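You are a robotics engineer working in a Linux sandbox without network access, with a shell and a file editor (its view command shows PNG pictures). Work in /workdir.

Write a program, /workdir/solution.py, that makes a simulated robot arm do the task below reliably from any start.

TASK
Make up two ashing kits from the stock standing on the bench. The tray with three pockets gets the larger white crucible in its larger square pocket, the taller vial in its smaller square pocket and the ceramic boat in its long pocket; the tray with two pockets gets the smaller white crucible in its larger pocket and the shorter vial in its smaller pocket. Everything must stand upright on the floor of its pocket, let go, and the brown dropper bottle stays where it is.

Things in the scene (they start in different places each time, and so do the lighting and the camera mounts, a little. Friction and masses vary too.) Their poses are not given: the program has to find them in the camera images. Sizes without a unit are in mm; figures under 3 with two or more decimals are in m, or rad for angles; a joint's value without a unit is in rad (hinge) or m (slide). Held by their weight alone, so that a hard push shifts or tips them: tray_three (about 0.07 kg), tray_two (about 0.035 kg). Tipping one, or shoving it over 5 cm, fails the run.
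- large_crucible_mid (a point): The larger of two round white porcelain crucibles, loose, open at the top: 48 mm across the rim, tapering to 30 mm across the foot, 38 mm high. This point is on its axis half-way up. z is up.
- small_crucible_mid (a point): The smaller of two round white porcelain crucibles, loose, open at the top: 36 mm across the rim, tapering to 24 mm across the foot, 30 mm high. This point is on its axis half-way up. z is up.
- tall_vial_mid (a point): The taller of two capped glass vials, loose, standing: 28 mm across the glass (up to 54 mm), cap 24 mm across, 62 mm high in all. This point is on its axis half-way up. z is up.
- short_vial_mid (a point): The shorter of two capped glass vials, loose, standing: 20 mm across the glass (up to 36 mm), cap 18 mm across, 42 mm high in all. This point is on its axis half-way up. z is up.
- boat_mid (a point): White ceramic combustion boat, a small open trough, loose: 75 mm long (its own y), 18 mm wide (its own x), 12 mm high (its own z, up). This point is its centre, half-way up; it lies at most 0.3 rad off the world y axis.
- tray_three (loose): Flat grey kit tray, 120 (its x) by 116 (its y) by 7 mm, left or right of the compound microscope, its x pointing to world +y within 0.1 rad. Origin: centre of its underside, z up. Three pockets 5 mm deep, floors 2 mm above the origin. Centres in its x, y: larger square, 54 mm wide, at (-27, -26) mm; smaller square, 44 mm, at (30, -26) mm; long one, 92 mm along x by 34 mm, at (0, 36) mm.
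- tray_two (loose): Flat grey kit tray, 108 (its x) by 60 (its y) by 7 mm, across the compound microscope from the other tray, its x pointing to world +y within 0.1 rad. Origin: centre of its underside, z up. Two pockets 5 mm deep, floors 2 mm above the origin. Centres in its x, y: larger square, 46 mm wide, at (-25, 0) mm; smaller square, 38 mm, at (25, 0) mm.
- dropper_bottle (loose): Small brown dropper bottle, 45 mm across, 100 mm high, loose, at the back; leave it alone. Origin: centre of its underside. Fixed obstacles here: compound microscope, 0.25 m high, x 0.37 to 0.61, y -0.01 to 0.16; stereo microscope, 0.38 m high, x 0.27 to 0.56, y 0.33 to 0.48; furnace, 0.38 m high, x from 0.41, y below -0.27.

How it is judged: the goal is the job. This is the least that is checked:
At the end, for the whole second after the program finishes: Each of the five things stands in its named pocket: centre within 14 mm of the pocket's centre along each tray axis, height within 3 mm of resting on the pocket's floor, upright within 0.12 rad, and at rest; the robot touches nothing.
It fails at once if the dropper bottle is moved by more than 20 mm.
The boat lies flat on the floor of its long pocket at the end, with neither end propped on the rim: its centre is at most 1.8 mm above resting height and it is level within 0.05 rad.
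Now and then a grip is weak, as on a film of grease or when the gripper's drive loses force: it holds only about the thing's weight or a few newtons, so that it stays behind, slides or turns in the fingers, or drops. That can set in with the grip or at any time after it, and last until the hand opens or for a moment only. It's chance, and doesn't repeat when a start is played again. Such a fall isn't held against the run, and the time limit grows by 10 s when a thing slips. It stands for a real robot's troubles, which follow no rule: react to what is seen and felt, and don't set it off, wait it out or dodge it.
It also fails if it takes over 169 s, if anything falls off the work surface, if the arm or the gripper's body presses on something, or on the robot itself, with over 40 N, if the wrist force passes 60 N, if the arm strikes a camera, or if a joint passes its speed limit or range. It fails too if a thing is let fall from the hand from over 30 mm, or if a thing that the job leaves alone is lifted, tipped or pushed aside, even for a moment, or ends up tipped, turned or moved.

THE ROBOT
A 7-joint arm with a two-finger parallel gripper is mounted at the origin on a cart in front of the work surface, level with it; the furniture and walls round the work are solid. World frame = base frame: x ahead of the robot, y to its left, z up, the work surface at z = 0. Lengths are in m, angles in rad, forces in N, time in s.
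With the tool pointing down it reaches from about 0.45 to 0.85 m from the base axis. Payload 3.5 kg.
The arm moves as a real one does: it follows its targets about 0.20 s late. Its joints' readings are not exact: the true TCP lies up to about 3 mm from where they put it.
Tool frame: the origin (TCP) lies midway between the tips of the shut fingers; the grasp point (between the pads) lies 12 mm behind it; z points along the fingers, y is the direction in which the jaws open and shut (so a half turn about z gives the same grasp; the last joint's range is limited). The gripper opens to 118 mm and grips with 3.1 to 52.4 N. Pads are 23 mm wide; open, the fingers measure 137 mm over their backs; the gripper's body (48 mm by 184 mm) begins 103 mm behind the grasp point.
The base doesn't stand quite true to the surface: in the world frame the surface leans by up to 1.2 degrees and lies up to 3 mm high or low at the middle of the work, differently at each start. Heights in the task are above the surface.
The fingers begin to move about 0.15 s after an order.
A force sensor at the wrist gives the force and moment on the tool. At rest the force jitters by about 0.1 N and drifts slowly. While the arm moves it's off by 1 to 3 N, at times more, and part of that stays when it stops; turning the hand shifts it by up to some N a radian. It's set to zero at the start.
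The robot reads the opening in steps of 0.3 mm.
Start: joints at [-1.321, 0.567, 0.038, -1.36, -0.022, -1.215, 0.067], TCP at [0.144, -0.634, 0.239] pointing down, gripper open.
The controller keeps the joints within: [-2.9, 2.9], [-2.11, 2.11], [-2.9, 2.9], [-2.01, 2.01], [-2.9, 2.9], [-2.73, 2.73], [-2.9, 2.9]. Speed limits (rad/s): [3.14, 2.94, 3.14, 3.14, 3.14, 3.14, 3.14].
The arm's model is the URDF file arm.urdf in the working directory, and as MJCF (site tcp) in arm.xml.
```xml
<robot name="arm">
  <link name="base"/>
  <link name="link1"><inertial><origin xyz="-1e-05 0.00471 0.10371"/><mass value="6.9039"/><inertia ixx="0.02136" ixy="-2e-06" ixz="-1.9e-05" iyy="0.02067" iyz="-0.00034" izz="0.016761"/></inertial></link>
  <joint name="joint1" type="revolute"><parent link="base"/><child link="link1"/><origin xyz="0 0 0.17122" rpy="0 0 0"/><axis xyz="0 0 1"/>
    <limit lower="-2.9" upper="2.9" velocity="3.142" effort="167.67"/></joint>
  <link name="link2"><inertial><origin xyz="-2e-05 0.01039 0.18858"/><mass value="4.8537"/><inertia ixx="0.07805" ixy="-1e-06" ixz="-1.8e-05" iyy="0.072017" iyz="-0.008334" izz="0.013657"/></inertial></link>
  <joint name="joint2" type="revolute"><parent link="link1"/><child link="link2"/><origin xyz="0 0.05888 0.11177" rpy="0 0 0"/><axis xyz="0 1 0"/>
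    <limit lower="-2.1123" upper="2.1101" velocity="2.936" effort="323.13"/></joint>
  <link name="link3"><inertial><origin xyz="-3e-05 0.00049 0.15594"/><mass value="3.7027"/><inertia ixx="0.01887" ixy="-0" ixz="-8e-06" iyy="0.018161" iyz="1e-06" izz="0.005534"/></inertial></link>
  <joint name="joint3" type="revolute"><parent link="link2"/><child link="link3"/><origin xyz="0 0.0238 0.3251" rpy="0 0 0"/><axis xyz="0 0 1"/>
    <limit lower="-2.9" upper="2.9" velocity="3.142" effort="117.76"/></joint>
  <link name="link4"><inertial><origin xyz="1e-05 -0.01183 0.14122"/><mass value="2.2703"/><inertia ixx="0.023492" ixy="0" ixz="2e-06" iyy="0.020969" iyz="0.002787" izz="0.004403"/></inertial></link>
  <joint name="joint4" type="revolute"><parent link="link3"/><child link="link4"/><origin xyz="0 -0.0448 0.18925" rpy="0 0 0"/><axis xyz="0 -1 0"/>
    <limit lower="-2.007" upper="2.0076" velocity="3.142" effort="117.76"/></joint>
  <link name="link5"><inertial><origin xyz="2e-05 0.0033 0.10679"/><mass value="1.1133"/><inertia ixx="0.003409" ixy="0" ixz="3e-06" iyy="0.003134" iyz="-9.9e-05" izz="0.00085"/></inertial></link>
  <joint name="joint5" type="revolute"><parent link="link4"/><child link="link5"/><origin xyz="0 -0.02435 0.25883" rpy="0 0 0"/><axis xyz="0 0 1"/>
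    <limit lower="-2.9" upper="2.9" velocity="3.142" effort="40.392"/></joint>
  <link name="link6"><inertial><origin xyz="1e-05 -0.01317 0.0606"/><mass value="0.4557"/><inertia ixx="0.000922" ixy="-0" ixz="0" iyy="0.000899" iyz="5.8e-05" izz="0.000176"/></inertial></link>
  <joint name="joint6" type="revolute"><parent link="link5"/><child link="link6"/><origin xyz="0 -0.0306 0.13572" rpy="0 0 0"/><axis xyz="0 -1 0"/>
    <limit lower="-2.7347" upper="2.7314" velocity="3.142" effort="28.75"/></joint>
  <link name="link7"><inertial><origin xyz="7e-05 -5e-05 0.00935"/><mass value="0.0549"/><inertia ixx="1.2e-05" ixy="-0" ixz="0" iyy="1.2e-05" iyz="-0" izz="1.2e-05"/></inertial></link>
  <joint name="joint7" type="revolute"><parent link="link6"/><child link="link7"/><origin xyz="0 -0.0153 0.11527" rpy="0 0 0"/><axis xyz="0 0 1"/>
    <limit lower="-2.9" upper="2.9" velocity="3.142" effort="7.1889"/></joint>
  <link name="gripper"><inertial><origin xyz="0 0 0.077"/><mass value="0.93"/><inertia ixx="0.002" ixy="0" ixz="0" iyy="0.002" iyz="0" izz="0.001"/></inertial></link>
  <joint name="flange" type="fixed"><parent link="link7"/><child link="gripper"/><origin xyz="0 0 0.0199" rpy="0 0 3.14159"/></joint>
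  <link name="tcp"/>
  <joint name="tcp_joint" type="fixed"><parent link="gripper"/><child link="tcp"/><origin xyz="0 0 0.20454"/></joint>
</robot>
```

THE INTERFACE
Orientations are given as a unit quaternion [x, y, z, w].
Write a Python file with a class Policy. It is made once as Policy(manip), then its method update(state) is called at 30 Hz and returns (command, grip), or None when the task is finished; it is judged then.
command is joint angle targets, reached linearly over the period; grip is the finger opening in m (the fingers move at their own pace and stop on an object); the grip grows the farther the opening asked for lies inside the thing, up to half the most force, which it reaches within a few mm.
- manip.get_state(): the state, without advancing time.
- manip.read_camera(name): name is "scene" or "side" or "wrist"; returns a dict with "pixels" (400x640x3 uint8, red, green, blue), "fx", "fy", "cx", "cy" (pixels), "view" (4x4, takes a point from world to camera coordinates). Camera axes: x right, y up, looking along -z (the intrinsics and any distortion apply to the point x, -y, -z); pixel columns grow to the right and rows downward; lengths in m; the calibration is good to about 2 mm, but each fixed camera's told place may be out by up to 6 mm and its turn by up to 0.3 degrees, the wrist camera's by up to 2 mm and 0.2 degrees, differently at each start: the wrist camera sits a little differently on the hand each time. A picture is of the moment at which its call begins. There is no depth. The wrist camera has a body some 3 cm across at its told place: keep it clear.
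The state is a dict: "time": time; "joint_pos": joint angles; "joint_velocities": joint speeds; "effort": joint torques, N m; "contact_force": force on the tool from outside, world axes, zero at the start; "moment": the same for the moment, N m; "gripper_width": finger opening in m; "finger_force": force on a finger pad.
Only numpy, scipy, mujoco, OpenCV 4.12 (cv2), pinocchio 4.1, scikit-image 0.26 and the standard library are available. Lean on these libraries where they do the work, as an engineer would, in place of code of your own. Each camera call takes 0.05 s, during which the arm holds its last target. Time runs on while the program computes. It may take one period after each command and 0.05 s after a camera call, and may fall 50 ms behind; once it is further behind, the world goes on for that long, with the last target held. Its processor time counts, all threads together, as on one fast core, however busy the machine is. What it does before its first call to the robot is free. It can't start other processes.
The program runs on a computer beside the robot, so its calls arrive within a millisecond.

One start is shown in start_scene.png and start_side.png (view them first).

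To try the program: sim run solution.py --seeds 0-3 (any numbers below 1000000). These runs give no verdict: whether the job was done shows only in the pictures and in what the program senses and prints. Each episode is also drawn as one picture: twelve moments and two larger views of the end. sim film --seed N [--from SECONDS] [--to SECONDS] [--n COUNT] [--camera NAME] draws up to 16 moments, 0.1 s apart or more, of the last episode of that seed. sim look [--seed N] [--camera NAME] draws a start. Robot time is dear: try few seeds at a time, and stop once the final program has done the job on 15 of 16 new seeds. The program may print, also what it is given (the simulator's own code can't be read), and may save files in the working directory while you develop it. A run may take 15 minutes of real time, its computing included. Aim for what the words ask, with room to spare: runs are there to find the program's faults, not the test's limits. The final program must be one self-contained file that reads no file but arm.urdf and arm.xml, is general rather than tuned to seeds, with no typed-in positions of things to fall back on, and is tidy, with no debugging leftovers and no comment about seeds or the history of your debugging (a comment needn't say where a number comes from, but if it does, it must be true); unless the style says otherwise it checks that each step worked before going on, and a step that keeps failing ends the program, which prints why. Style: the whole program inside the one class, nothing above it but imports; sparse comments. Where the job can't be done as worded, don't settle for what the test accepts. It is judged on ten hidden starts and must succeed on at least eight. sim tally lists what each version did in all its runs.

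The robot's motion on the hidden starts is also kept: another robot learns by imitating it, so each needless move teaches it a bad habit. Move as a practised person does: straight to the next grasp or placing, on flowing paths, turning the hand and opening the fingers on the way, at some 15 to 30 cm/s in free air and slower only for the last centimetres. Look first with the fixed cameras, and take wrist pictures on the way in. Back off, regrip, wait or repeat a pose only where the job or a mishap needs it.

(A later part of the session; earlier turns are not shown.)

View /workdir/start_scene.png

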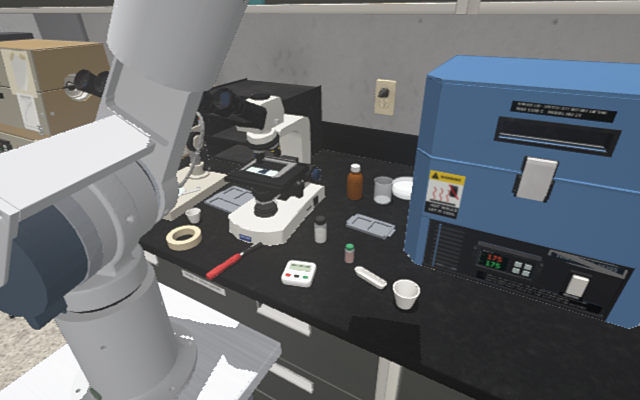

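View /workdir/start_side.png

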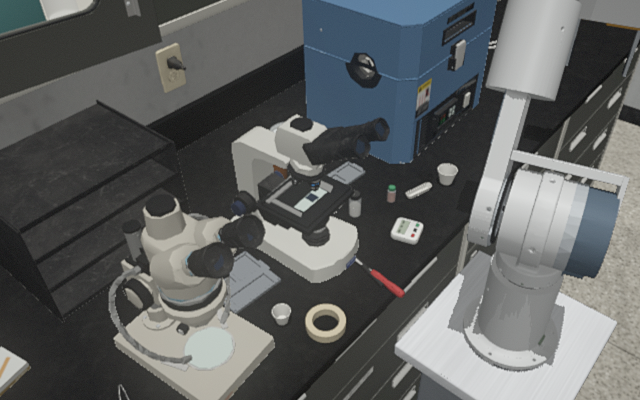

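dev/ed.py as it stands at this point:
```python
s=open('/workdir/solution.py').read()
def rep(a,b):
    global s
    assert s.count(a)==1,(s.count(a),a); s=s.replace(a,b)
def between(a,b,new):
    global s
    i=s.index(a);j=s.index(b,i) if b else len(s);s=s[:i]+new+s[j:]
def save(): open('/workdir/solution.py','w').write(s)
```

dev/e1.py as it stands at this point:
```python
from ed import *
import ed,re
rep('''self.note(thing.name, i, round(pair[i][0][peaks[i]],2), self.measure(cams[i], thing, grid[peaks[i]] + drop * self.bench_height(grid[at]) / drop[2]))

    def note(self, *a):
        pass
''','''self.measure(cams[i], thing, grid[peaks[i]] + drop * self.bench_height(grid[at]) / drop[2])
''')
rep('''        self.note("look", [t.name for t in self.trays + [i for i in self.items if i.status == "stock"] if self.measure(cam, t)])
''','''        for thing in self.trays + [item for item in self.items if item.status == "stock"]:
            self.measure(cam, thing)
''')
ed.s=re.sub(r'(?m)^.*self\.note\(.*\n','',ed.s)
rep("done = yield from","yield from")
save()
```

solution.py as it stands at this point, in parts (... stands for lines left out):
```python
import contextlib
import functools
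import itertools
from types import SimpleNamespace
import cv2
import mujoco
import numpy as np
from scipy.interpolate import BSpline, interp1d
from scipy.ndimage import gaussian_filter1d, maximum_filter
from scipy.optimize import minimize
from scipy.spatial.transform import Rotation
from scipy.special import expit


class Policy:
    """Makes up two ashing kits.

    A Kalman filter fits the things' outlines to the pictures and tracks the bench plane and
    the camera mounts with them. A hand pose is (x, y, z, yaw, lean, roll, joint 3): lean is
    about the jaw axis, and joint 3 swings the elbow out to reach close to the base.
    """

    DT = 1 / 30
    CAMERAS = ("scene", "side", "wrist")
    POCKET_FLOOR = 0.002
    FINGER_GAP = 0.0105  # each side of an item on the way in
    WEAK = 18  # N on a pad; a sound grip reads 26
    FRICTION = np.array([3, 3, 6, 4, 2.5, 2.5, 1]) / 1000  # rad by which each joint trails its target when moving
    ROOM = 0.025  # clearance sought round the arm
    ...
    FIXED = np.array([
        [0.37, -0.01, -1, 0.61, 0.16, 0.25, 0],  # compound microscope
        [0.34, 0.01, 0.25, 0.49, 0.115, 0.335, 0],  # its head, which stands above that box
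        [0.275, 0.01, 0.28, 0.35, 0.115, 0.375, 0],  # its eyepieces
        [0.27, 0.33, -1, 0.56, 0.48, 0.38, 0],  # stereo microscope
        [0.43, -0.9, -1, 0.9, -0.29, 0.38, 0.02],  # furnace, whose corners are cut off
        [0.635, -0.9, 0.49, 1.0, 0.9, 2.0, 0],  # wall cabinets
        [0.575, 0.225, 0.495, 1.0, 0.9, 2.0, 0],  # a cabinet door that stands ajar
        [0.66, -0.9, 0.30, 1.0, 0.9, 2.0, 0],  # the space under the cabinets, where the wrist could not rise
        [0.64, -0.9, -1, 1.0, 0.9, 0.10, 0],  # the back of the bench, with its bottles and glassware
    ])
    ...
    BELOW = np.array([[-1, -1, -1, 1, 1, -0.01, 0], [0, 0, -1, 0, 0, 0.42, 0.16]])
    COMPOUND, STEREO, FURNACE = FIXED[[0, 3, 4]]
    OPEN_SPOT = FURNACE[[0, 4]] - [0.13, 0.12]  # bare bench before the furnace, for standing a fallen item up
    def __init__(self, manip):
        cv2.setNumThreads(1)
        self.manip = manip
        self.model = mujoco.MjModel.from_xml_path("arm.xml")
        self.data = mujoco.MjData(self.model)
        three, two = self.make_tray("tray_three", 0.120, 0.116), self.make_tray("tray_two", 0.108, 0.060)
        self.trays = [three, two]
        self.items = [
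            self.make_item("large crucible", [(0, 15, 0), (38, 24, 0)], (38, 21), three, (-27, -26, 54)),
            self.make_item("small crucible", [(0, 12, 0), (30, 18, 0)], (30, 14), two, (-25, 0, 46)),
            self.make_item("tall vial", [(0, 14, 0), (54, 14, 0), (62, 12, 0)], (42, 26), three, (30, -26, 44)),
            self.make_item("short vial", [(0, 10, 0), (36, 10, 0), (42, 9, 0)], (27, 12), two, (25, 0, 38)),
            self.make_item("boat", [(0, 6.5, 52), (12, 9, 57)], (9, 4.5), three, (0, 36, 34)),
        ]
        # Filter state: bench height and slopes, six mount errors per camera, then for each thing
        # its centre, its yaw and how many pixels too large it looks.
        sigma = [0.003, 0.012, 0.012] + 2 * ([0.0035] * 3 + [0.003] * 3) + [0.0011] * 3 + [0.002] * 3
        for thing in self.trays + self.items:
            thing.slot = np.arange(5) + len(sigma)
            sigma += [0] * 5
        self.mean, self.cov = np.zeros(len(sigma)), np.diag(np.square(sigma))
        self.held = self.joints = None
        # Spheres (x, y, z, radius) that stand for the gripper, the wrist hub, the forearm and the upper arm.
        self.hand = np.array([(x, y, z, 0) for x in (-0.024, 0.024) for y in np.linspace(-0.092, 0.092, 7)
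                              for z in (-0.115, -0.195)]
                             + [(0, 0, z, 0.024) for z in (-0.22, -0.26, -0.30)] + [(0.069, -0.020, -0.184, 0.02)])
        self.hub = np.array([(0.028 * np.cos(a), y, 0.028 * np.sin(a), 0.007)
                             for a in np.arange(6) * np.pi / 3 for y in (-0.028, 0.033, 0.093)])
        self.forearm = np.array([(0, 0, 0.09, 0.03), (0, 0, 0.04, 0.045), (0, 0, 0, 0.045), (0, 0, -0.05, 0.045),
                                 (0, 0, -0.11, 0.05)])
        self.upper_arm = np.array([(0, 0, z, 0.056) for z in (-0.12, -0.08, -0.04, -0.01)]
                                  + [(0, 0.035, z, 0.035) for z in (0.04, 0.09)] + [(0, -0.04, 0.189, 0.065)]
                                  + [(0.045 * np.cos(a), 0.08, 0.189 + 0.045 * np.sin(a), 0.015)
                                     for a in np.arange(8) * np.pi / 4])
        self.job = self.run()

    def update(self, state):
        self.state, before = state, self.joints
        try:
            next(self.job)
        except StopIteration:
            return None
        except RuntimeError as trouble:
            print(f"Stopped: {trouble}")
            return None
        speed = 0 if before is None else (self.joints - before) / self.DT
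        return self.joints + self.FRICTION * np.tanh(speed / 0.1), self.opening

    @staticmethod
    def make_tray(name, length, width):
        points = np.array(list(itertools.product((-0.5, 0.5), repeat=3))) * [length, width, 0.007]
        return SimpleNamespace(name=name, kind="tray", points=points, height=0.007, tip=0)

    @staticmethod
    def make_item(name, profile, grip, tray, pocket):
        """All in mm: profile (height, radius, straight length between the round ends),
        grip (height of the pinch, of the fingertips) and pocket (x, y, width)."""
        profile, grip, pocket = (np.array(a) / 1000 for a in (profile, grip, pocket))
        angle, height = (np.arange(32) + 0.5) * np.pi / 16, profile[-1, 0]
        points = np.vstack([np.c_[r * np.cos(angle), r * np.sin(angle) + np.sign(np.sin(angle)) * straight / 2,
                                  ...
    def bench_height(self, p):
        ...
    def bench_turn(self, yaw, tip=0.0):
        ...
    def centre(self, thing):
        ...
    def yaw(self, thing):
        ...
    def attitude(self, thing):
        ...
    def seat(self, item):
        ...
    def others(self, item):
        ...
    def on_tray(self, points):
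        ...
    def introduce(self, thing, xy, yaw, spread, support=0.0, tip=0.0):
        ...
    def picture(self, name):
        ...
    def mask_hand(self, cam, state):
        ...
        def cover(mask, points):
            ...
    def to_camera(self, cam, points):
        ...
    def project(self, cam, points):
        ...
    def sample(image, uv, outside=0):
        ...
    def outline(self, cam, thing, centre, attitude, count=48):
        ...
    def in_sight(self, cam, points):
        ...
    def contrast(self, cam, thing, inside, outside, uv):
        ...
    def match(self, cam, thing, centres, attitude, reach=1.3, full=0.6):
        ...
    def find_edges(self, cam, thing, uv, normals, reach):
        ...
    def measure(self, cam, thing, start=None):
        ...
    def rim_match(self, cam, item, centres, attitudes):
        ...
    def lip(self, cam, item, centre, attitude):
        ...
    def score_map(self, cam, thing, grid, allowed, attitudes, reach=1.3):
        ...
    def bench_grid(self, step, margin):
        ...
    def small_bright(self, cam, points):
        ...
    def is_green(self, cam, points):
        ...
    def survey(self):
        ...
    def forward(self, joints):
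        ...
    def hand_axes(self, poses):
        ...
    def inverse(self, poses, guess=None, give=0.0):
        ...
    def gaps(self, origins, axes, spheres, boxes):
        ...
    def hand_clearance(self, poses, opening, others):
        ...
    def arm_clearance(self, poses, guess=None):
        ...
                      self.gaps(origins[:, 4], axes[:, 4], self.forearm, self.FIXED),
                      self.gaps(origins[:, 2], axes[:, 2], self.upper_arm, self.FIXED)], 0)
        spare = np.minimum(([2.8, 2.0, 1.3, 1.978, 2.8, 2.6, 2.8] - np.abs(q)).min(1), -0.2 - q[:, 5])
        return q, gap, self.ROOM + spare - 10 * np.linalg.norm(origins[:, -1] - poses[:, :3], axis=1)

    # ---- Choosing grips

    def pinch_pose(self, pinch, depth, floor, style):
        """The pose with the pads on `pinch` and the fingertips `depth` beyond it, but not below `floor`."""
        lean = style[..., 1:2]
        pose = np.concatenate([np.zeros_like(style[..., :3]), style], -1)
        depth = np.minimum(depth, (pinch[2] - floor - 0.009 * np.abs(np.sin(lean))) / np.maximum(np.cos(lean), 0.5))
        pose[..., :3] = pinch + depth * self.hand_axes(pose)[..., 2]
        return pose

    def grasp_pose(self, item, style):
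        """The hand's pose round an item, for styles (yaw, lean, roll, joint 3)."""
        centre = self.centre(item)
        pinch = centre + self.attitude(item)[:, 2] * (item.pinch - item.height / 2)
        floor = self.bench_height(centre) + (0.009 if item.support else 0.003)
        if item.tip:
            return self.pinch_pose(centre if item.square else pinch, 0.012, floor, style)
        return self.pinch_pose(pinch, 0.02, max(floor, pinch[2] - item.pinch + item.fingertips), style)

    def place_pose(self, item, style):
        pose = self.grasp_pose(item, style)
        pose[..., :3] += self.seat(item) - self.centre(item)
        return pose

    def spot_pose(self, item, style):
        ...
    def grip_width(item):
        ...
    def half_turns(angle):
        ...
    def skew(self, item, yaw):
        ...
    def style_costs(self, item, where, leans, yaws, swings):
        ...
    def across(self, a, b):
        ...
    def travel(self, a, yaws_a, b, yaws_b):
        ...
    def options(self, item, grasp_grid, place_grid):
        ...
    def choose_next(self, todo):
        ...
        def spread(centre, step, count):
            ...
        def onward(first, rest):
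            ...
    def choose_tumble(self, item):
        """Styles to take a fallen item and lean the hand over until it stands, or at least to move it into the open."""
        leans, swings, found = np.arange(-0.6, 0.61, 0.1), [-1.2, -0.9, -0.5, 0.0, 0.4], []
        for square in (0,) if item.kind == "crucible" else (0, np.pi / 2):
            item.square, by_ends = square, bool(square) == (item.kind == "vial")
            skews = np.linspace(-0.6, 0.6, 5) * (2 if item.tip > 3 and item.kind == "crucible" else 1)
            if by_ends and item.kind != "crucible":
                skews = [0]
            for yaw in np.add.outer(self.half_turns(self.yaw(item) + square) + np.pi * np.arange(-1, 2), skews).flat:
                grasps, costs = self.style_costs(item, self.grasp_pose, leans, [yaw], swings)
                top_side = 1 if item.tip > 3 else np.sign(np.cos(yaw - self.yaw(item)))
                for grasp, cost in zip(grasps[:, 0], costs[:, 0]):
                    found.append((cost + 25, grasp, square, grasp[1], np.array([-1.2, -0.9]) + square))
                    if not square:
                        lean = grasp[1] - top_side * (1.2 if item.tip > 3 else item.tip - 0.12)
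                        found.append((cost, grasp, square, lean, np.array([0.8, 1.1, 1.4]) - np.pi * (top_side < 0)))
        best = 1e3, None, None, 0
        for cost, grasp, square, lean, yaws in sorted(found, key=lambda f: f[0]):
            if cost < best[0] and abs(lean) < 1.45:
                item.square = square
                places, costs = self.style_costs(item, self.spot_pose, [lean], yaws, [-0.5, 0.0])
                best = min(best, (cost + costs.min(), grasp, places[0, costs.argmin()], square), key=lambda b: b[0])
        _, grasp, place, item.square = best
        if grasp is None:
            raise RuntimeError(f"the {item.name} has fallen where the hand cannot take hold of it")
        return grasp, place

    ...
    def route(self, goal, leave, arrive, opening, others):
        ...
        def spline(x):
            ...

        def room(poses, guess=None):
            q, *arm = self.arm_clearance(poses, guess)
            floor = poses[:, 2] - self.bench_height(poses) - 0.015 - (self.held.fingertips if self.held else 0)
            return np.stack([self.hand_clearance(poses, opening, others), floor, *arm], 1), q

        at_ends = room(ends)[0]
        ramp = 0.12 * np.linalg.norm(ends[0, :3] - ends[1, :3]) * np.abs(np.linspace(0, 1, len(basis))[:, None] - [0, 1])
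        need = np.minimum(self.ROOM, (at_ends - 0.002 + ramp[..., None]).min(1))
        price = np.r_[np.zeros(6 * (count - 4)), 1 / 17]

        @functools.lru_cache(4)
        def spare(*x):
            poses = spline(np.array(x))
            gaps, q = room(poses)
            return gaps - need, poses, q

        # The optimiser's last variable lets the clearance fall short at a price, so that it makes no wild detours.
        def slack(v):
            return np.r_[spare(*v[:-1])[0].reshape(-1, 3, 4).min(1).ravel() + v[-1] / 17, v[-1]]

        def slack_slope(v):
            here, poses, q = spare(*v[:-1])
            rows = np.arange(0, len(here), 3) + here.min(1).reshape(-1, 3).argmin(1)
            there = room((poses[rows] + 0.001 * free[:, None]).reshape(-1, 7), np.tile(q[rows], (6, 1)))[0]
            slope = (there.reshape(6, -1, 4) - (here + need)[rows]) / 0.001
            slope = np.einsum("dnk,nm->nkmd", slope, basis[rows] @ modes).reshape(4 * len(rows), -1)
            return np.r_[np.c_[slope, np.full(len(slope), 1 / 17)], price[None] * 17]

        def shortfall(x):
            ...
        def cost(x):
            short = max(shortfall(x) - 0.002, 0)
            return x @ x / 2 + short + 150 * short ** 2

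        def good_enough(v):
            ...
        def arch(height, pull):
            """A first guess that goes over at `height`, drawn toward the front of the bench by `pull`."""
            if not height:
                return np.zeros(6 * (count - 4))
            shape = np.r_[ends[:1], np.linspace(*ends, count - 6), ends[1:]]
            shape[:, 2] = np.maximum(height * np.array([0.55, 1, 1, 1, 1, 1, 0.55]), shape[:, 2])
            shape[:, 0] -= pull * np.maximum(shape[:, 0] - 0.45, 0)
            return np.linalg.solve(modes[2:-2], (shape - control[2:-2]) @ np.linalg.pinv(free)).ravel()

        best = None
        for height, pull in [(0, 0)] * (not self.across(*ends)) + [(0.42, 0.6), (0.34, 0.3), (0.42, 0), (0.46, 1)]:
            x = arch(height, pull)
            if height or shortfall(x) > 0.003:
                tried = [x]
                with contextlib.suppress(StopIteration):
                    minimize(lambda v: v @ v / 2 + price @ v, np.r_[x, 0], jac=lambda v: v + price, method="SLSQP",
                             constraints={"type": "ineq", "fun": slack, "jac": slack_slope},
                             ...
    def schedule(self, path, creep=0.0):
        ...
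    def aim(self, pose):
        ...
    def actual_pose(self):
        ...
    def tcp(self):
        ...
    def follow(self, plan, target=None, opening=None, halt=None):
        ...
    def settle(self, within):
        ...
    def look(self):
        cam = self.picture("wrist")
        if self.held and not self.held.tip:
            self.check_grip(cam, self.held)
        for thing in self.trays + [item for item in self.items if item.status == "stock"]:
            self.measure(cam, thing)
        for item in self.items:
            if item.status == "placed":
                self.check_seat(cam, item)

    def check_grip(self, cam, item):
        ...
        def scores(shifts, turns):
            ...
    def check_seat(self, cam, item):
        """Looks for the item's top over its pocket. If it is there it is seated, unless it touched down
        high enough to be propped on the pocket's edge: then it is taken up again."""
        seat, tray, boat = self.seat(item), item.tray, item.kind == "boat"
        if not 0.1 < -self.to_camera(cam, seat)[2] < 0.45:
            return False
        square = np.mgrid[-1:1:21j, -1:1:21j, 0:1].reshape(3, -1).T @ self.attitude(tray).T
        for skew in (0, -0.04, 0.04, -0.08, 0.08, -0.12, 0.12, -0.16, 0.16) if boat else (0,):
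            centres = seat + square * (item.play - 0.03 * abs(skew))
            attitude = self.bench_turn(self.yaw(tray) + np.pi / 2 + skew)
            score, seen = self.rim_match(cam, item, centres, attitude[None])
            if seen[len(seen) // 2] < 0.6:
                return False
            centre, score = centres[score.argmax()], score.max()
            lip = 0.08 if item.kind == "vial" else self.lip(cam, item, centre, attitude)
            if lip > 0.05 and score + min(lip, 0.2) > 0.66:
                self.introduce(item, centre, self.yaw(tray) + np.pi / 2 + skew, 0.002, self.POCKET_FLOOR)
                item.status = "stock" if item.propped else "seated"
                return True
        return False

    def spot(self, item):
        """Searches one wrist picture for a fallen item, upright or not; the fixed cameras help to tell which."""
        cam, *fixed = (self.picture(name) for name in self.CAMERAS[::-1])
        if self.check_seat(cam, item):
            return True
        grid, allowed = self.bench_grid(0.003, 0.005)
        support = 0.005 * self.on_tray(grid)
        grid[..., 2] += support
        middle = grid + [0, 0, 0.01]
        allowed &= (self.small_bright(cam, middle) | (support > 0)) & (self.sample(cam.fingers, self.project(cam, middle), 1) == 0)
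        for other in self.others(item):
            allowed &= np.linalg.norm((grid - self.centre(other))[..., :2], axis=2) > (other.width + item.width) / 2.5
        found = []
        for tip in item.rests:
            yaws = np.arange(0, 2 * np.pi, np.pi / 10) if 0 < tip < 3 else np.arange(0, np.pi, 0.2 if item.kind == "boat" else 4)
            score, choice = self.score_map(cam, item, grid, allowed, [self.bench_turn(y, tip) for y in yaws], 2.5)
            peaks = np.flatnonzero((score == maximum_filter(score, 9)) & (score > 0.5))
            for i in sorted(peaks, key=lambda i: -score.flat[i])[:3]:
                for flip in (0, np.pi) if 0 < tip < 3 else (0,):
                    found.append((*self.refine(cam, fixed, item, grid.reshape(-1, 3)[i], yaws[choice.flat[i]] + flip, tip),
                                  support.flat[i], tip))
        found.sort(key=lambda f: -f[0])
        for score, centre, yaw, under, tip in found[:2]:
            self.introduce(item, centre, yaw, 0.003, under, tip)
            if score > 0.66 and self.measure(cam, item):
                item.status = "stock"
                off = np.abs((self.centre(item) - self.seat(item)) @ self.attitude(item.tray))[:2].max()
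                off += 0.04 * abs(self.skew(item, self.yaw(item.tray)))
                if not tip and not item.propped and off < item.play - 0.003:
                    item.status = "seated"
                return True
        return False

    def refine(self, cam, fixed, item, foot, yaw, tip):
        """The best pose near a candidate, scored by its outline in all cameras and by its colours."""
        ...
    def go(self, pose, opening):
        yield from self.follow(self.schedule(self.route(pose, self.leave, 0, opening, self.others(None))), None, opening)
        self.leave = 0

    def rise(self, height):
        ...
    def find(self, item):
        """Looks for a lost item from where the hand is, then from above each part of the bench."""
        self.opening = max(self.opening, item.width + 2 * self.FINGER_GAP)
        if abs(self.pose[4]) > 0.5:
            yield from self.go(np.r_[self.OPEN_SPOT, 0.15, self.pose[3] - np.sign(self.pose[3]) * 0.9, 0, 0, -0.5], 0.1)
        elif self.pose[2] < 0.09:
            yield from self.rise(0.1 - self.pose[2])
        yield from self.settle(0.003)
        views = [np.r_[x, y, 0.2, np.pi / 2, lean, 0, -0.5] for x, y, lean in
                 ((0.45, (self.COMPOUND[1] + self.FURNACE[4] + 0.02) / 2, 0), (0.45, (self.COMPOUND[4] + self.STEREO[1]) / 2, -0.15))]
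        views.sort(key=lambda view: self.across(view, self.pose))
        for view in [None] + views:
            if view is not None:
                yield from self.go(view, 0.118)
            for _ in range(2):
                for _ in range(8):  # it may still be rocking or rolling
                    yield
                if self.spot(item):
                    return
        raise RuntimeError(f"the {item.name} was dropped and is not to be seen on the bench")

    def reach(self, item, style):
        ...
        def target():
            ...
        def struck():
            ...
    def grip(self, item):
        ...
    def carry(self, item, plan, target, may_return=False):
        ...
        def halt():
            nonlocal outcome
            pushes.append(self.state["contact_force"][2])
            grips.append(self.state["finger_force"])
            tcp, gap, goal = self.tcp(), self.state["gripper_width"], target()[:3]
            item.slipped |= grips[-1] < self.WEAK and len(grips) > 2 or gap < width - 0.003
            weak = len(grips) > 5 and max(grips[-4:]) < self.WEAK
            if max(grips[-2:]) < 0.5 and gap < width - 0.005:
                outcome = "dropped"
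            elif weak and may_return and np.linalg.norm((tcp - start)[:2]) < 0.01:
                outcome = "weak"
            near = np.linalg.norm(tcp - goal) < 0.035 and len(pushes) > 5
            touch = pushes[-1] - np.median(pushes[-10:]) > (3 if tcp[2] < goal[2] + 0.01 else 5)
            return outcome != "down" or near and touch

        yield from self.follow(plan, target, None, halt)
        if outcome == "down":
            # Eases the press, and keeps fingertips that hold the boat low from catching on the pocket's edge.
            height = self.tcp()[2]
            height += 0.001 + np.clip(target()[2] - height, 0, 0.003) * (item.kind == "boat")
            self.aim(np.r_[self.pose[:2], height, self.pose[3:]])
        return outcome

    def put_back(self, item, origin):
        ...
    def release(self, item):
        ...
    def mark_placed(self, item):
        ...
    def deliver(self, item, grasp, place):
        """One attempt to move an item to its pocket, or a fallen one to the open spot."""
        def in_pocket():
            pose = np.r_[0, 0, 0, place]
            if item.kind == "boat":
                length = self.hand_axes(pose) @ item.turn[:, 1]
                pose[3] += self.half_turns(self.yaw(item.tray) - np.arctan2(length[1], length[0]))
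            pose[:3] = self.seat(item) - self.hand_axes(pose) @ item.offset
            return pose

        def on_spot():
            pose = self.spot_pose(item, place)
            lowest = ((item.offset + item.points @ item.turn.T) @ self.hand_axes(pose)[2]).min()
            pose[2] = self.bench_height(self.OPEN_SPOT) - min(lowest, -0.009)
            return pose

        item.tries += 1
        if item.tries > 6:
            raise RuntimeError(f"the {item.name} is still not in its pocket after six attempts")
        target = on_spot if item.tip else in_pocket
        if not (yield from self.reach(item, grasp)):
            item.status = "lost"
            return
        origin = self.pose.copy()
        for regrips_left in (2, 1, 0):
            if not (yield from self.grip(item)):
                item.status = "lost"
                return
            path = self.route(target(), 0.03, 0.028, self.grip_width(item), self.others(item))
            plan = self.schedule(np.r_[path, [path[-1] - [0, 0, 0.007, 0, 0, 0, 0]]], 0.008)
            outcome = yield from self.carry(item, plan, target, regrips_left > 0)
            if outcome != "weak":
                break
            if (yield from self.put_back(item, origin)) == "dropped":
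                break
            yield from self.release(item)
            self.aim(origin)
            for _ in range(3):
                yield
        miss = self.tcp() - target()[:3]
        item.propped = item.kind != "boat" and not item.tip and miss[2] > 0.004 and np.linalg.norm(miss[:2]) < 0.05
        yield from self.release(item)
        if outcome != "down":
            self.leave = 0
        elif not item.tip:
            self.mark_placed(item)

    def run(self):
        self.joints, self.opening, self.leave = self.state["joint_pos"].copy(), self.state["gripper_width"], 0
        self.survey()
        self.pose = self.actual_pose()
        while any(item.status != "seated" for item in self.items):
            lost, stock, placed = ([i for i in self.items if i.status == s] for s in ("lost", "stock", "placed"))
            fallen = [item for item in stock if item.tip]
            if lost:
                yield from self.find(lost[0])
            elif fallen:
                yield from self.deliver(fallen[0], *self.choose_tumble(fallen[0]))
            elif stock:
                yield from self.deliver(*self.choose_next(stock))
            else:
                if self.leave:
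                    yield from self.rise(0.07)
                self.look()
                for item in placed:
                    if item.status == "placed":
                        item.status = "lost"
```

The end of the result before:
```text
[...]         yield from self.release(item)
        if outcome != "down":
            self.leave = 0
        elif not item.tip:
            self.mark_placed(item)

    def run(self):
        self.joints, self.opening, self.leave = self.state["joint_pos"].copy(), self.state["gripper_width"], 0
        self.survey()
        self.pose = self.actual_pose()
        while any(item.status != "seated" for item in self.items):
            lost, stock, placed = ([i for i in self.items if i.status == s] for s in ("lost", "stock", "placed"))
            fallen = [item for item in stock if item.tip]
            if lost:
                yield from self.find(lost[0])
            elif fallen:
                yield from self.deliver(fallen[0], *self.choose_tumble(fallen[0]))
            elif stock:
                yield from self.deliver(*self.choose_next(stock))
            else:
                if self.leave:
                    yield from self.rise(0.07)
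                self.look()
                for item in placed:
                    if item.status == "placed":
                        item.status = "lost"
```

```bash
cd /workdir && export OMP_NUM_THREADS=1; cat > dev/e1.py <<'E'
from ed import *
rep('''        ramp = 0.12 * np.linalg.norm(ends[0, :3] - ends[1, :3]) * np.abs(np.linspace(0, 1, len(basis))[:, None] - [0, 1])
        need = np.minimum(self.ROOM, (at_ends - 0.002 + ramp[..., None]).min(1))
        price = np.r_[np.zeros(6 * (count - 4)), 1 / 17]
''','''        from_ends = np.linalg.norm(ends[0, :3] - ends[1, :3]) * np.abs(np.linspace(0, 1, len(basis))[:, None] - [0, 1])
        need = np.minimum(self.ROOM, (at_ends - 0.002 + 0.12 * from_ends[..., None]).min(1))
        # The optimiser's last variable lets the clearance fall short at a price, so that it makes no wild detours.
        unit, last = 0.06, np.eye(6 * (count - 4) + 1)[-1]
''')
rep('''        # The optimiser's last variable lets the clearance fall short at a price, so that it makes no wild detours.
        def slack''','''        def slack''')
rep("+ v[-1] / 17,","+ unit * v[-1],")
rep("np.full(len(slope), 1 / 17)], price[None] * 17]","np.full(len(slope), unit)], last[None]]")
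rep('''minimize(lambda v: v @ v / 2 + price @ v, np.r_[x, 0], jac=lambda v: v + price, method="SLSQP",
                             constraints={"type": "ineq", "fun": slack, "jac": slack_slope},''','''minimize(lambda v: v @ v / 2 + unit * v[-1], np.r_[x, 0], jac=lambda v: v + unit * last,
                             method="SLSQP", constraints={"type": "ineq", "fun": slack, "jac": slack_slope},''')
rep("short + 150 * short ** 2","short + (short / unit) ** 2 / 2")
rep('''        allowed &= (self.small_bright(cam, middle) | (support > 0)) & (self.sample(cam.fingers, self.project(cam, middle), 1) == 0)
''','''        allowed &= self.small_bright(cam, middle) | (support > 0)
        allowed &= self.sample(cam.fingers, self.project(cam, middle), 1) == 0
''')
between('''            yaws = np.arange(0, 2 * np.pi, np.pi / 10)''','''        found.sort(''','''            lying = 0 < tip < 3
            yaws = np.arange(20) * np.pi / 10 if lying else np.arange(0, np.pi, 0.2) if item.kind == "boat" else [0.0]
            score, choice = self.score_map(cam, item, grid, allowed, [self.bench_turn(y, tip) for y in yaws], 2.5)
            peaks = np.argwhere((score == maximum_filter(score, 9)) & (score > 0.5))
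            for at in sorted(map(tuple, peaks), key=lambda at: -score[at])[:3]:
                for yaw in yaws[choice[at]] + np.array([0, np.pi] if lying else [0]):
                    found.append((*self.refine(cam, fixed, item, grid[at], yaw, tip), support[at], tip))
''')
rep('''        yield from self.follow(self.schedule(self.route(pose, self.leave, 0, opening, self.others(None))), None, opening)
''','''        path = self.route(pose, self.leave, 0, opening, self.others(None))
        yield from self.follow(self.schedule(path), None, opening)
''')
rep('''            yield from self.go(np.r_[self.OPEN_SPOT, 0.15, self.pose[3] - np.sign(self.pose[3]) * 0.9, 0, 0, -0.5], 0.1)
''','''            yaw = self.pose[3] - np.sign(self.pose[3]) * 0.9
            yield from self.go(np.r_[self.OPEN_SPOT, 0.15, yaw, 0, 0, -0.5], 0.1)
''')
between('''        views = [np.r_''','''        views.sort''','''        right, left = (self.COMPOUND[1] + self.FURNACE[4]) / 2, (self.COMPOUND[4] + self.STEREO[1]) / 2
        views = [np.r_[0.45, y, 0.2, np.pi / 2, lean, 0, -0.5] for y, lean in ((right, 0), (left, -0.15))]
''')
rep("was dropped and is not to be seen on the bench","is not to be seen in its pocket or on the bench")
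rep('''        if outcome != "down":
            self.leave = 0
        elif not item.tip:
            self.mark_placed(item)
''','''        if outcome == "down" and not item.tip:
            self.mark_placed(item)
        elif self.pose[2] > 0.09:
            self.leave = 0
''')
rep('''                break
            if (yield from self.put_back(item, origin)) == "dropped":
                break
''','''                break
            self.say(f"the grip on the {item.name} is weak; setting it down")
            outcome = yield from self.put_back(item, origin)
            if outcome == "dropped":
                break
''')
rep('''        miss = self.tcp() - target()[:3]
''','''        if outcome == "dropped" or item.slipped and not item.tip:
            self.say(f"the {item.name} has {'dropped' if outcome == 'dropped' else 'slipped in the fingers'}")
        miss = self.tcp() - target()[:3]
''')
rep('''                item.status = "stock" if item.propped else "seated"
''','''                item.status = "stock" if item.propped else "seated"
                self.say(f"the {item.name} is seen {1000 * np.linalg.norm(centre - seat):.0f} mm off the middle of its "
                         + ("pocket, but touched down high; taking it up again" if item.propped else "pocket"))
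''')
rep('''                    item.status = "seated"
                return True
        return False

    def refine''','''                    item.status = "seated"
                self.say(f"found the {item.name} {'fallen over' if tip else 'upright'}")
                return True
        return False

    def refine''')
rep('''                    if item.status == "placed":
                        item.status = "lost"''','''                    if item.status == "placed":
                        item.status = "lost"
        self.say("both kits are made up")''')
rep('''            print(f"Stopped: {trouble}")''','''            self.say(f"stopped, because {trouble}")''')
rep('''    @staticmethod
    def make_tray''','''    def say(self, text):
        print(f"{self.state['time']:5.1f} s: {text}")

    @staticmethod
    def make_tray''')
rep('''            item.square, by_ends = square, bool(square) == (item.kind == "vial")
            skews = np.linspace(-0.6, 0.6, 5) * (2 if item.tip > 3 and item.kind == "crucible" else 1)
            if by_ends and item.kind != "crucible":
                skews = [0]
''','''            item.square = square
            skews = np.linspace(-0.6, 0.6, 5) * (2 if item.tip > 3 and item.kind == "crucible" else 1)
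            if item.kind == ("vial" if square else "boat"):  # taken by its ends, it would not swing into line
                skews = [0]
''')
rep('''reach close to the base.
    """''','''reach close to the base. A style
    is a pose's last four numbers. An item is "stock", "held", "placed", "seated" (seen in its
    pocket) or "lost".
    """''')
save()
E
python3 dev/e1.py; awk 'length>120{print FILENAME": "FNR": "length}' solution.py; python3 -m pyflakes solution.py 2>&1 | head; wc -l solution.py; cp solution.py /tmp/final1.py; time sim run solution.py --seeds 100-103 | sed "s/(forces smoothed.*limit)//"
```

```text
1139 solution.py
seed 100: ran (30.43 s, 0.68 s of it while the program computed)
  peaks : {'wrist_N': 16.04, 'joint_speed': 0.54}
  printed:
      7.5 s: the large crucible is seen 2 mm off the middle of its pocket
     12.9 s: the boat is seen 0 mm off the middle of its pocket
     17.0 s: the tall vial is seen 2 mm off the middle of its pocket
     23.8 s: the small crucible is seen 1 mm off the middle of its pocket
     29.1 s: the short vial is seen 1 mm off the middle of its pocket
     29.1 s: both kits are made up
seed 101: ran (56.24 s, 2.49 s of it while the program computed)
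  peaks : {'wrist_N': 14.64, 'joint_speed': 0.55}
  printed:
      3.8 s: the boat has dropped
      5.3 s: found the boat upright
      7.6 s: the boat has dropped
      9.0 s: found the boat upright
     14.7 s: the boat is seen 0 mm off the middle of its pocket
     21.1 s: the short vial is seen 0 mm off the middle of its pocket
     28.2 s: the large crucible is seen 1 mm off the middle of its pocket
     32.7 s: the tall vial is seen 1 mm off the middle of its pocket
     35.3 s: the grip on the small crucible is weak; setting it down
     35.5 s: the small crucible has dropped
     37.0 s: found the small crucible fallen over
     47.1 s: found the small crucible upright
     54.9 s: the small crucible is seen 0 mm off the middle of its pocket
     54.9 s: both kits are made up
seed 102: ran (30.54 s, 0.42 s of it while the program computed)
  peaks : {'wrist_N': 12.61, 'joint_speed': 0.54}
  printed:
      7.3 s: the large crucible is seen 1 mm off the middle of its pocket
     12.9 s: the tall vial is seen 2 mm off the middle of its pocket
     17.4 s: the boat is seen 0 mm off the middle of its pocket
     24.0 s: the small crucible is seen 0 mm off the middle of its pocket
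     29.2 s: the short vial is seen 1 mm off the middle of its pocket
     29.2 s: both kits are made up
seed 103: ran (39.96 s, 0.64 s of it while the program computed)
  peaks : {'wrist_N': 15.24, 'joint_speed': 0.54}
  printed:
      8.7 s: the large crucible is seen 2 mm off the middle of its pocket
     17.2 s: the tall vial is seen 2 mm off the middle of its pocket
     24.4 s: the short vial has slipped in the fingers
     25.2 s: the short vial is seen 1 mm off the middle of its pocket
     31.2 s: the small crucible is seen 1 mm off the middle of its pocket
     38.6 s: the boat is seen 0 mm off the middle of its pocket
     38.6 s: both kits are made up
seed 100 drawn, picture: /workdir/pics/film_51_100.png
seed 101 drawn, picture: /workdir/pics/film_51_101.png
seed 102 drawn, picture: /workdir/pics/film_51_102.png
seed 103 drawn, picture: /workdir/pics/film_51_103.png
4 run

real	4m30.264s
user	0m0.093s
sys	0m0.020s
```

```bash
cd /workdir && sim film --seed 101 --from 2.7 --to 4.2 --n 12 --camera wrist; sim film --seed 101 --from 6.6 --to 11 --n 16 --camera wrist
```

View /workdir/pics/film_51_101.png

```text
picture: /workdir/pics/part_9_101.png
picture: /workdir/pics/part_10_101.png
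```

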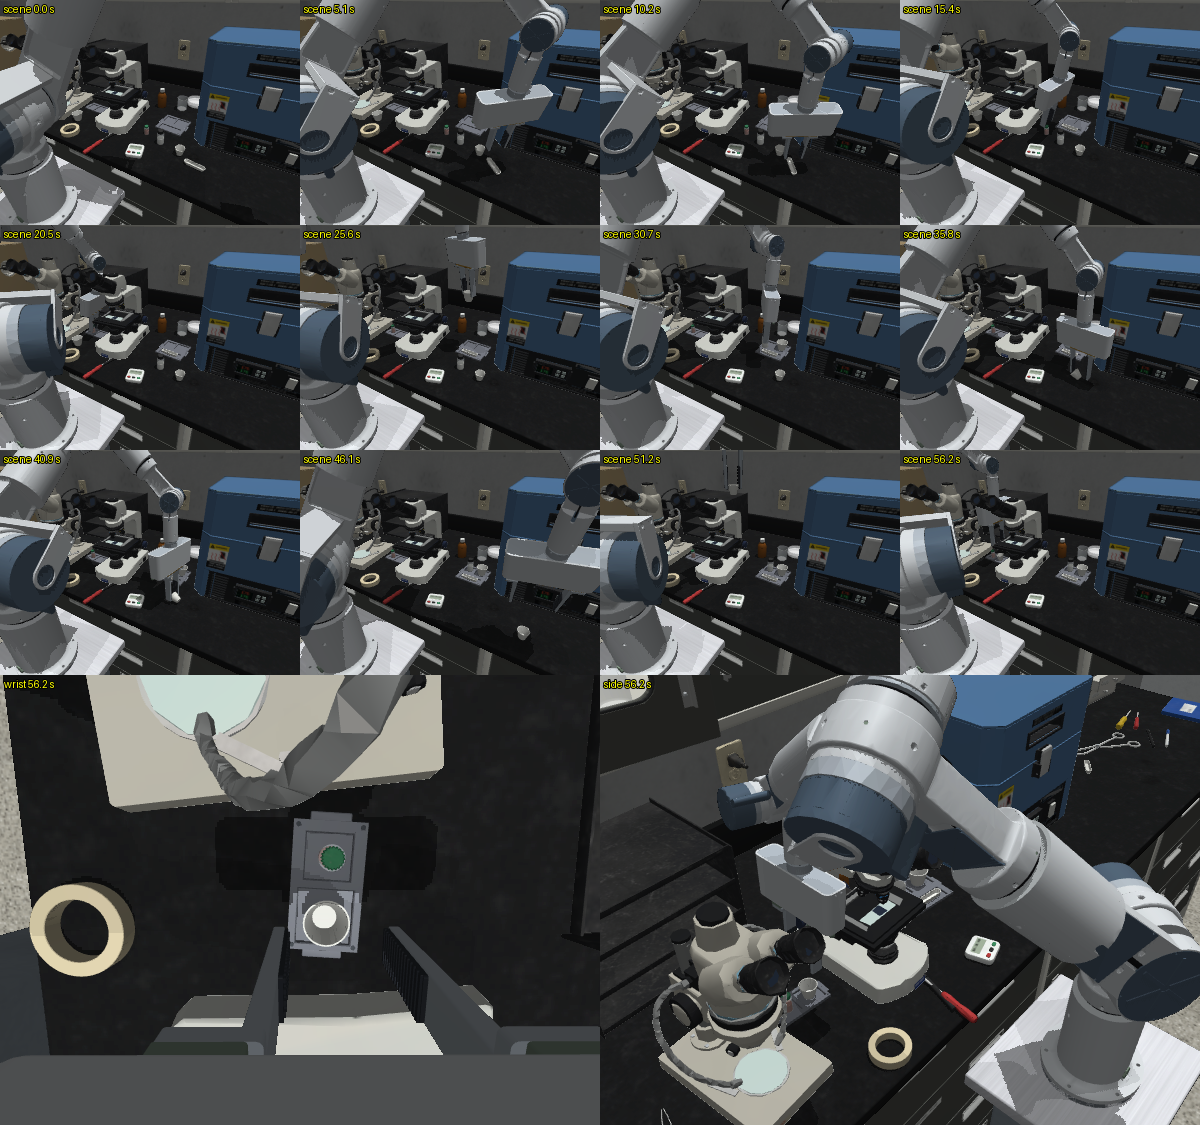

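View /workdir/pics/part_9_101.png

View /workdir/pics/part_10_101.png

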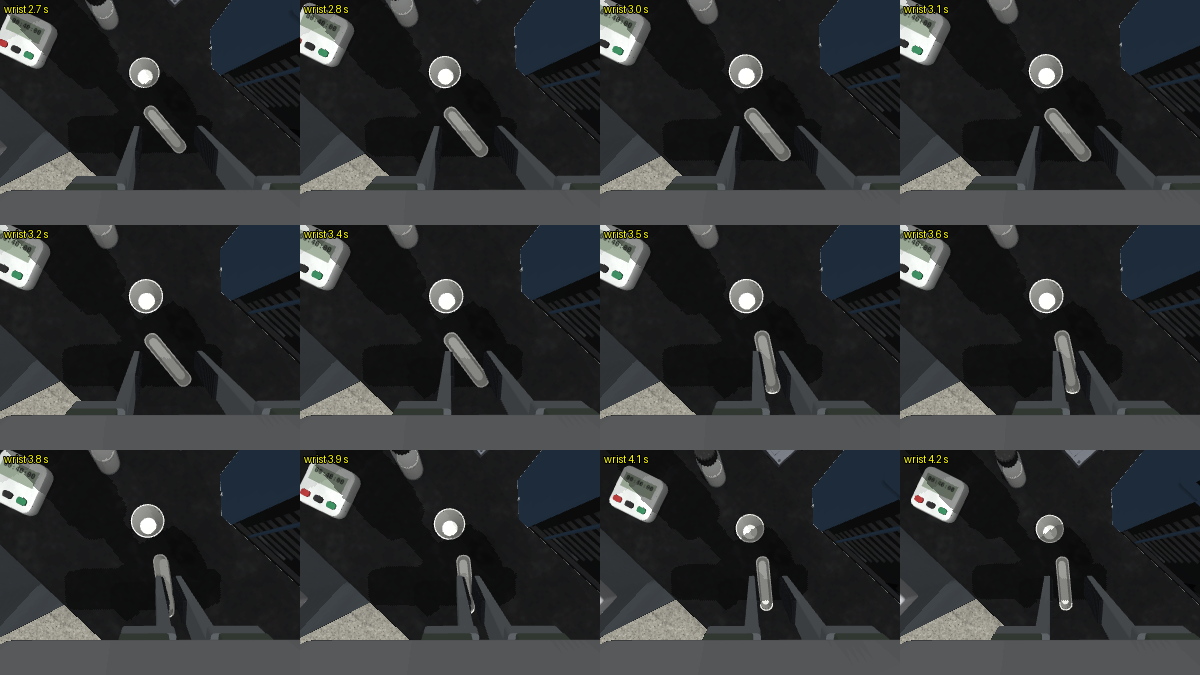

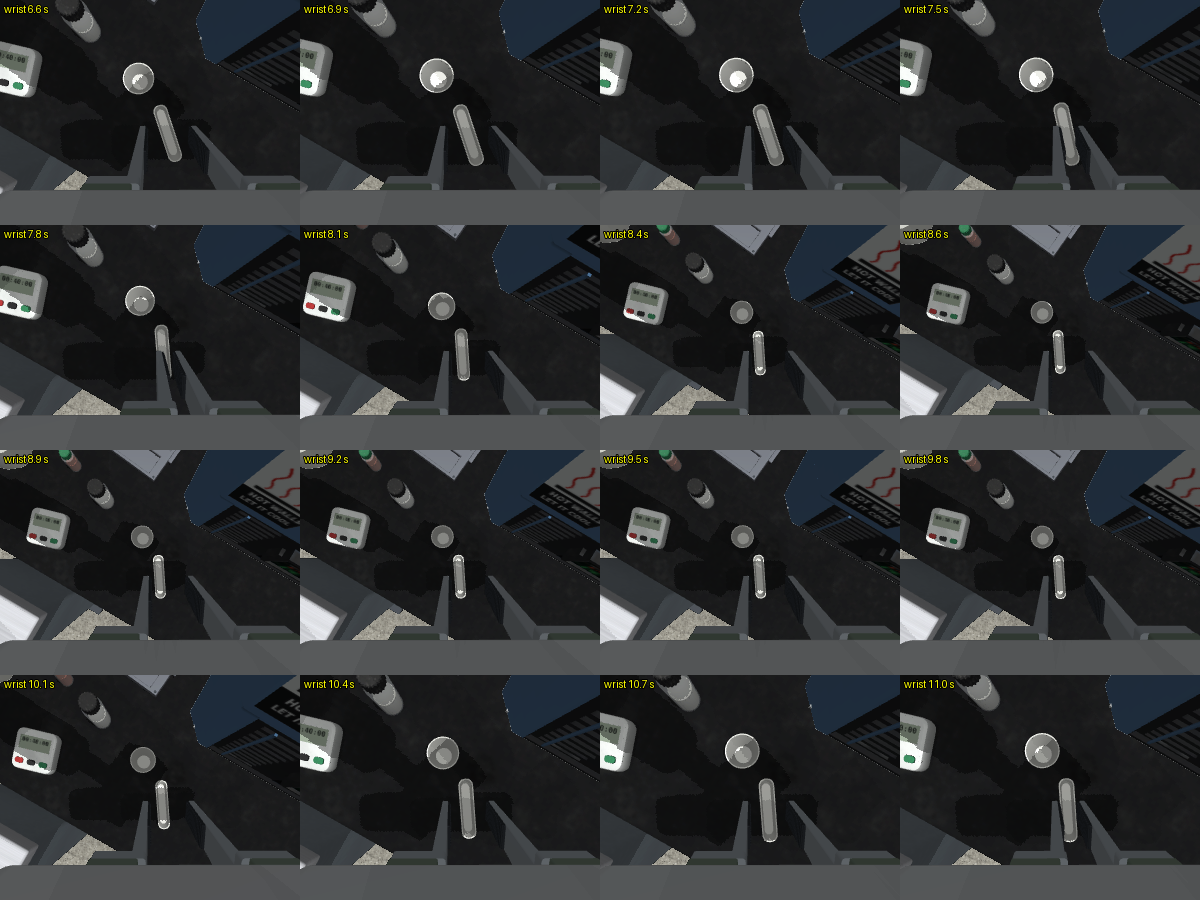

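```bash
cd /workdir && cat > dev/boat.py <<'E'

Logged = Policy
class Policy(Logged):
    def deliver(s, item, grasp, place):
        if item.kind != 'boat': raise RuntimeError('boat done')
        print('style', grasp, place, 'skew', s.skew(item, grasp[0]))
        yield from super().deliver(item, grasp, place)
    def carry(s, item, plan, target, may_return=False):
        print('tcp above bench', s.tcp()[2] - s.bench_height(s.tcp()), 'centre z', s.centre(item)[2] - s.bench_height(s.centre(item)))
        n = len(s.log); r = yield from super().carry(item, plan, target, may_return)
        print(r, 'miss', s.tcp() - target()[:3], [(round(l[0]['finger_force']), round(l[0]['gripper_width'] * 1e3, 1), round(float(l[0]['contact_force'][2]))) for l in s.log[n - 5:n + 14]])
        return r
E
cat solution.py dev/tail.py dev/boat.py > dev/logged.py; sim run dev/logged.py --seeds 101
```

```text
seed 101: ran (15.54 s, 1.29 s of it while the program computed)
  peaks (forces smoothed over 0.04 s; joint_speed as a share of its limit): {'wrist_N': 13.13, 'joint_speed': 0.55}
  printed:
    style [ 0.7604 -0.239   0.     -0.79  ] [ 1.4981 -0.217   0.      0.38  ] skew -0.6799999999999999
    tcp above bench 0.006560415850426081 centre z 0.005556827209547297
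    dropped miss [-0.1587 -0.1585  0.0035] [(0, 49.4, 0), (0, 42.6, 0), (0, 35.1, 0), (1, 27.7, 1), (5, 20.2, 3), (23, 17.4, 7), (22, 17.1, 6), (22, 17.1, 6), (22, 17.1, 6), (22, 17.1, 6), (22, 17.1, 6), (22, 17.1, 5), (22, 16.8, 3), (2, 14.0, 3), (0, 10.9, 0)]
      4.0 s: the boat has dropped
      5.4 s: found the boat upright
    style [ 0.5416 -0.217   0.     -0.81  ] [ 1.4977 -0.195   0.      0.3   ] skew -0.3199999999999994
    tcp above bench 0.006448175192372556 centre z 0.005621126782253414
    dropped miss [-0.1648 -0.1564  0.003 ] [(0, 45.7, 0), (0, 41.7, 0), (0, 35.5, 0), (0, 28.6, 0), (0, 21.5, 0), (23, 17.1, 8), (23, 17.1, 7), (23, 17.1, 7), (23, 17.1, 7), (23, 17.1, 7), (23, 17.1, 7), (22, 17.1, 6), (22, 16.5, 3), (4, 13.4, 3), (0, 10.9, -2)]
      7.8 s: the boat has dropped
      9.2 s: found the boat upright
    style [ 0.5407 -0.195   0.     -0.81  ] [ 1.4976 -0.195   0.      0.3   ] skew -0.08000000000000007
    tcp above bench 0.00649207831157924 centre z 0.005924409702475463
    down miss [0.0001 0.0002 0.002 ] [(0, 40.7, 0), (0, 39.8, -1), (0, 35.8, 0), (0, 29.5, 0), (0, 22.7, 0), (26, 16.5, 0), (26, 16.2, 2), (26, 16.2, 2), (26, 16.2, 2), (26, 16.2, 2), (26, 16.2, 2), (26, 16.2, 1), (25, 16.2, -1), (25, 16.2, -1), (25, 16.2, 0), (25, 16.2, 0), (25, 16.2, 1), (25, 16.2, 1), (25, 16.2, 0)]
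     14.1 s: stopped, because boat done
    key 30752
seed 101 drawn, picture: /workdir/pics/film_52_101.png
1 run
```

```bash
cd /workdir && export OMP_NUM_THREADS=1; cat > dev/e1.py <<'E'
from ed import *
between('''        floor = self.bench_height(centre) + (0.009 if''','''    def place_pose''','''        floor = self.bench_height(centre) + (0.008 if item.support else 0.003 if item.tip else 0.0015)
        if item.tip:
            return self.pinch_pose(centre if item.square else pinch, 0.012, floor, style)
        # The boat is so low that leaning must not cost any depth, or the pads catch only its rim.
        fingertips = item.fingertips - self.dip(style[..., 1:2]) * (item.kind == "boat")
        return self.pinch_pose(pinch, 0.02, np.maximum(floor, pinch[2] - item.pinch + fingertips), style)

''')
rep("0.009 * np.abs(np.sin(lean))) / np","self.dip(lean)) / np")
rep('''    def pinch_pose(self''','''    @staticmethod
    def dip(lean):
        """How far a leaning fingertip's corner lies below the TCP."""
        return 0.009 * np.abs(np.sin(lean))

    def pinch_pose(self''')
rep("(9, 4.5), three","(9, 4), three")
rep('''            pose[:3] = self.seat(item) - self.hand_axes(pose) @ item.offset
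''','''            pose[:3] = self.seat(item) - self.hand_axes(pose) @ item.offset
            tray_top = self.seat(item)[2] - item.height / 2 - self.POCKET_FLOOR + item.tray.height
            pose[2] = max(pose[2], tray_top + self.dip(pose[4]))
''')
rep('''            self.aim(np.r_[self.pose[:2], height, self.pose[3:]])
''','''            self.aim(np.r_[self.pose[:2], height, self.pose[3:]])
            for _ in range(4 * (item.kind == "boat")):
                yield
''')
save()
E
python3 dev/e1.py; sed -i "s/        if item.kind != 'boat': raise RuntimeError('boat done')/        if s.items[4].status in ('seated',): raise RuntimeError('boat done')\n        if item.kind != 'boat': return (yield from super().deliver(item, grasp, place))/; s/        print('tcp above bench'/        if item.kind != 'boat': return (yield from super().carry(item, plan, target, may_return))\n        print('tcp above bench'/" dev/boat.py; cat >> dev/boat.py <<'E'
    def release(s, item):
        n = len(s.log); yield from super().release(item)
        if item.kind == 'boat': s.mark = n
    def look(s):
        if getattr(s, 'mark', None): print('release', [(round(l[0]['gripper_width'] * 1e3, 1), round(float(l[0]['contact_force'][2]))) for l in s.log[s.mark - 8:s.mark + 14]]); s.mark = None
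        super().look()
E
rm data/run_{55990,64822,68458,83028,84723,85060}.pkl; cat solution.py dev/tail.py dev/boat.py > dev/logged.py; sim run dev/logged.py --seeds 101,8,100 | sed "s/(forces smoothed.*limit)//"
```

```text
seed 101: ran (14.91 s, 0.44 s of it while the program computed)
  peaks : {'wrist_N': 14.13, 'joint_speed': 0.55}
  printed:
    style [ 0.7604 -0.239   0.     -0.79  ] [ 1.4981 -0.217   0.      0.38  ] skew -0.6799999999999999
    tcp above bench 0.0038082099886607382 centre z 0.0055543811293879055
    down miss [-0.0001 -0.0002  0.0001] [(0, 49.4, 0), (0, 42.6, 0), (0, 35.1, 1), (0, 27.7, 0), (0, 19.9, 0), (26, 17.1, 2), (26, 17.1, 2), (26, 17.1, 1), (26, 17.1, 1), (26, 17.1, 1), (26, 17.1, 0), (26, 17.1, 0), (26, 17.1, 0), (26, 17.1, -1), (26, 17.1, -1), (26, 17.1, -1), (26, 17.1, 0), (26, 17.1, -2), (26, 17.1, -2)]
    release [(17.1, 0), (17.1, 0), (17.1, 0), (17.1, 1), (17.1, 7), (17.1, 14), (17.1, 14), (17.1, 14), (17.1, 14), (17.1, 14), (17.1, 14), (17.1, 14), (17.1, 14), (18.0, 0), (22.1, 1), (28.0, 1), (32.0, 1), (33.9, 1), (35.1, 2), (35.5, 0), (35.8, -1), (35.8, -1)]
      7.6 s: the boat is seen 5 mm off the middle of its pocket
     13.5 s: stopped, because boat done
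    key 30752
seed 8: ran (20.68 s, 0.37 s of it while the program computed)
  peaks : {'wrist_N': 14.01, 'joint_speed': 0.54}
  printed:
    style [ 1.8445 -0.174   0.     -0.95  ] [ 1.6291 -0.174   0.     -0.49  ] skew 0.20366134027920801
      8.5 s: the small crucible is seen 2 mm off the middle of its pocket
    tcp above bench 0.004964125875742424 centre z 0.006650018038874093
    down miss [ 0.     -0.     -0.0002] [(0, 42.6, 0), (0, 38.6, 1), (0, 32.7, 0), (0, 25.8, 0), (4, 18.3, 0), (26, 17.1, 3), (26, 17.1, 3), (26, 17.1, 3), (26, 17.1, 3), (26, 17.1, 3), (26, 17.1, 3), (26, 17.1, 1), (26, 17.1, -1), (26, 17.1, -2), (26, 17.1, -1), (26, 17.1, -2), (26, 17.1, -1), (26, 17.1, -3), (26, 17.1, -2)]
    release [(17.1, -1), (17.1, 0), (17.1, 0), (17.1, 1), (17.1, 11), (17.1, 14), (17.1, 14), (17.1, 14), (17.1, 14), (17.1, 14), (17.1, 14), (17.1, 14), (17.1, 14), (18.0, 1), (22.1, 1), (28.0, 2), (32.0, 2), (33.9, 2), (35.1, 2), (35.5, 0), (35.8, -1), (35.8, -1)]
     15.5 s: the boat is seen 7 mm off the middle of its pocket
     19.2 s: stopped, because boat done
    key 92035
seed 100: ran (17.62 s, 0.4 s of it while the program computed)
  peaks : {'wrist_N': 13.6, 'joint_speed': 0.54}
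  printed:
    style [-1.6384 -0.065   0.     -0.79  ] [-1.6612 -0.065   0.     -0.49  ] skew -0.005275889838744607
      7.5 s: the large crucible is seen 2 mm off the middle of its pocket
    tcp above bench 0.004970448571894567 centre z 0.006446323362188975
    down miss [ 0.0001 -0.0001  0.0002] [(0, 39.2, 1), (0, 38.3, 1), (0, 34.2, 1), (0, 28.0, 1), (0, 21.1, 1), (26, 17.1, 5), (26, 17.1, 7), (26, 17.1, 7), (26, 17.1, 7), (26, 17.1, 7), (26, 17.1, 8), (26, 17.1, 5), (26, 17.1, 0), (26, 17.1, -2), (26, 17.1, -2), (26, 17.1, -1), (26, 17.1, -1), (26, 17.1, -1), (26, 17.1, 0)]
    release [(17.1, 0), (17.1, 0), (17.1, 0), (17.1, 1), (17.1, 12), (17.1, 13), (17.1, 14), (17.1, 13), (17.1, 13), (17.1, 13), (17.1, 13), (17.1, 13), (17.1, 13), (18.0, 1), (22.1, 0), (28.0, 0), (32.0, 0), (33.9, 0), (35.1, 0), (35.5, -1), (35.8, -1), (35.8, -1)]
     13.0 s: the boat is seen 0 mm off the middle of its pocket
     16.2 s: stopped, because boat done
    key 11772
seed 8 drawn, picture: /workdir/pics/film_55_8.png
seed 100 drawn, picture: /workdir/pics/film_55_100.png
seed 101 drawn, picture: /workdir/pics/film_55_101.png
3 run
```

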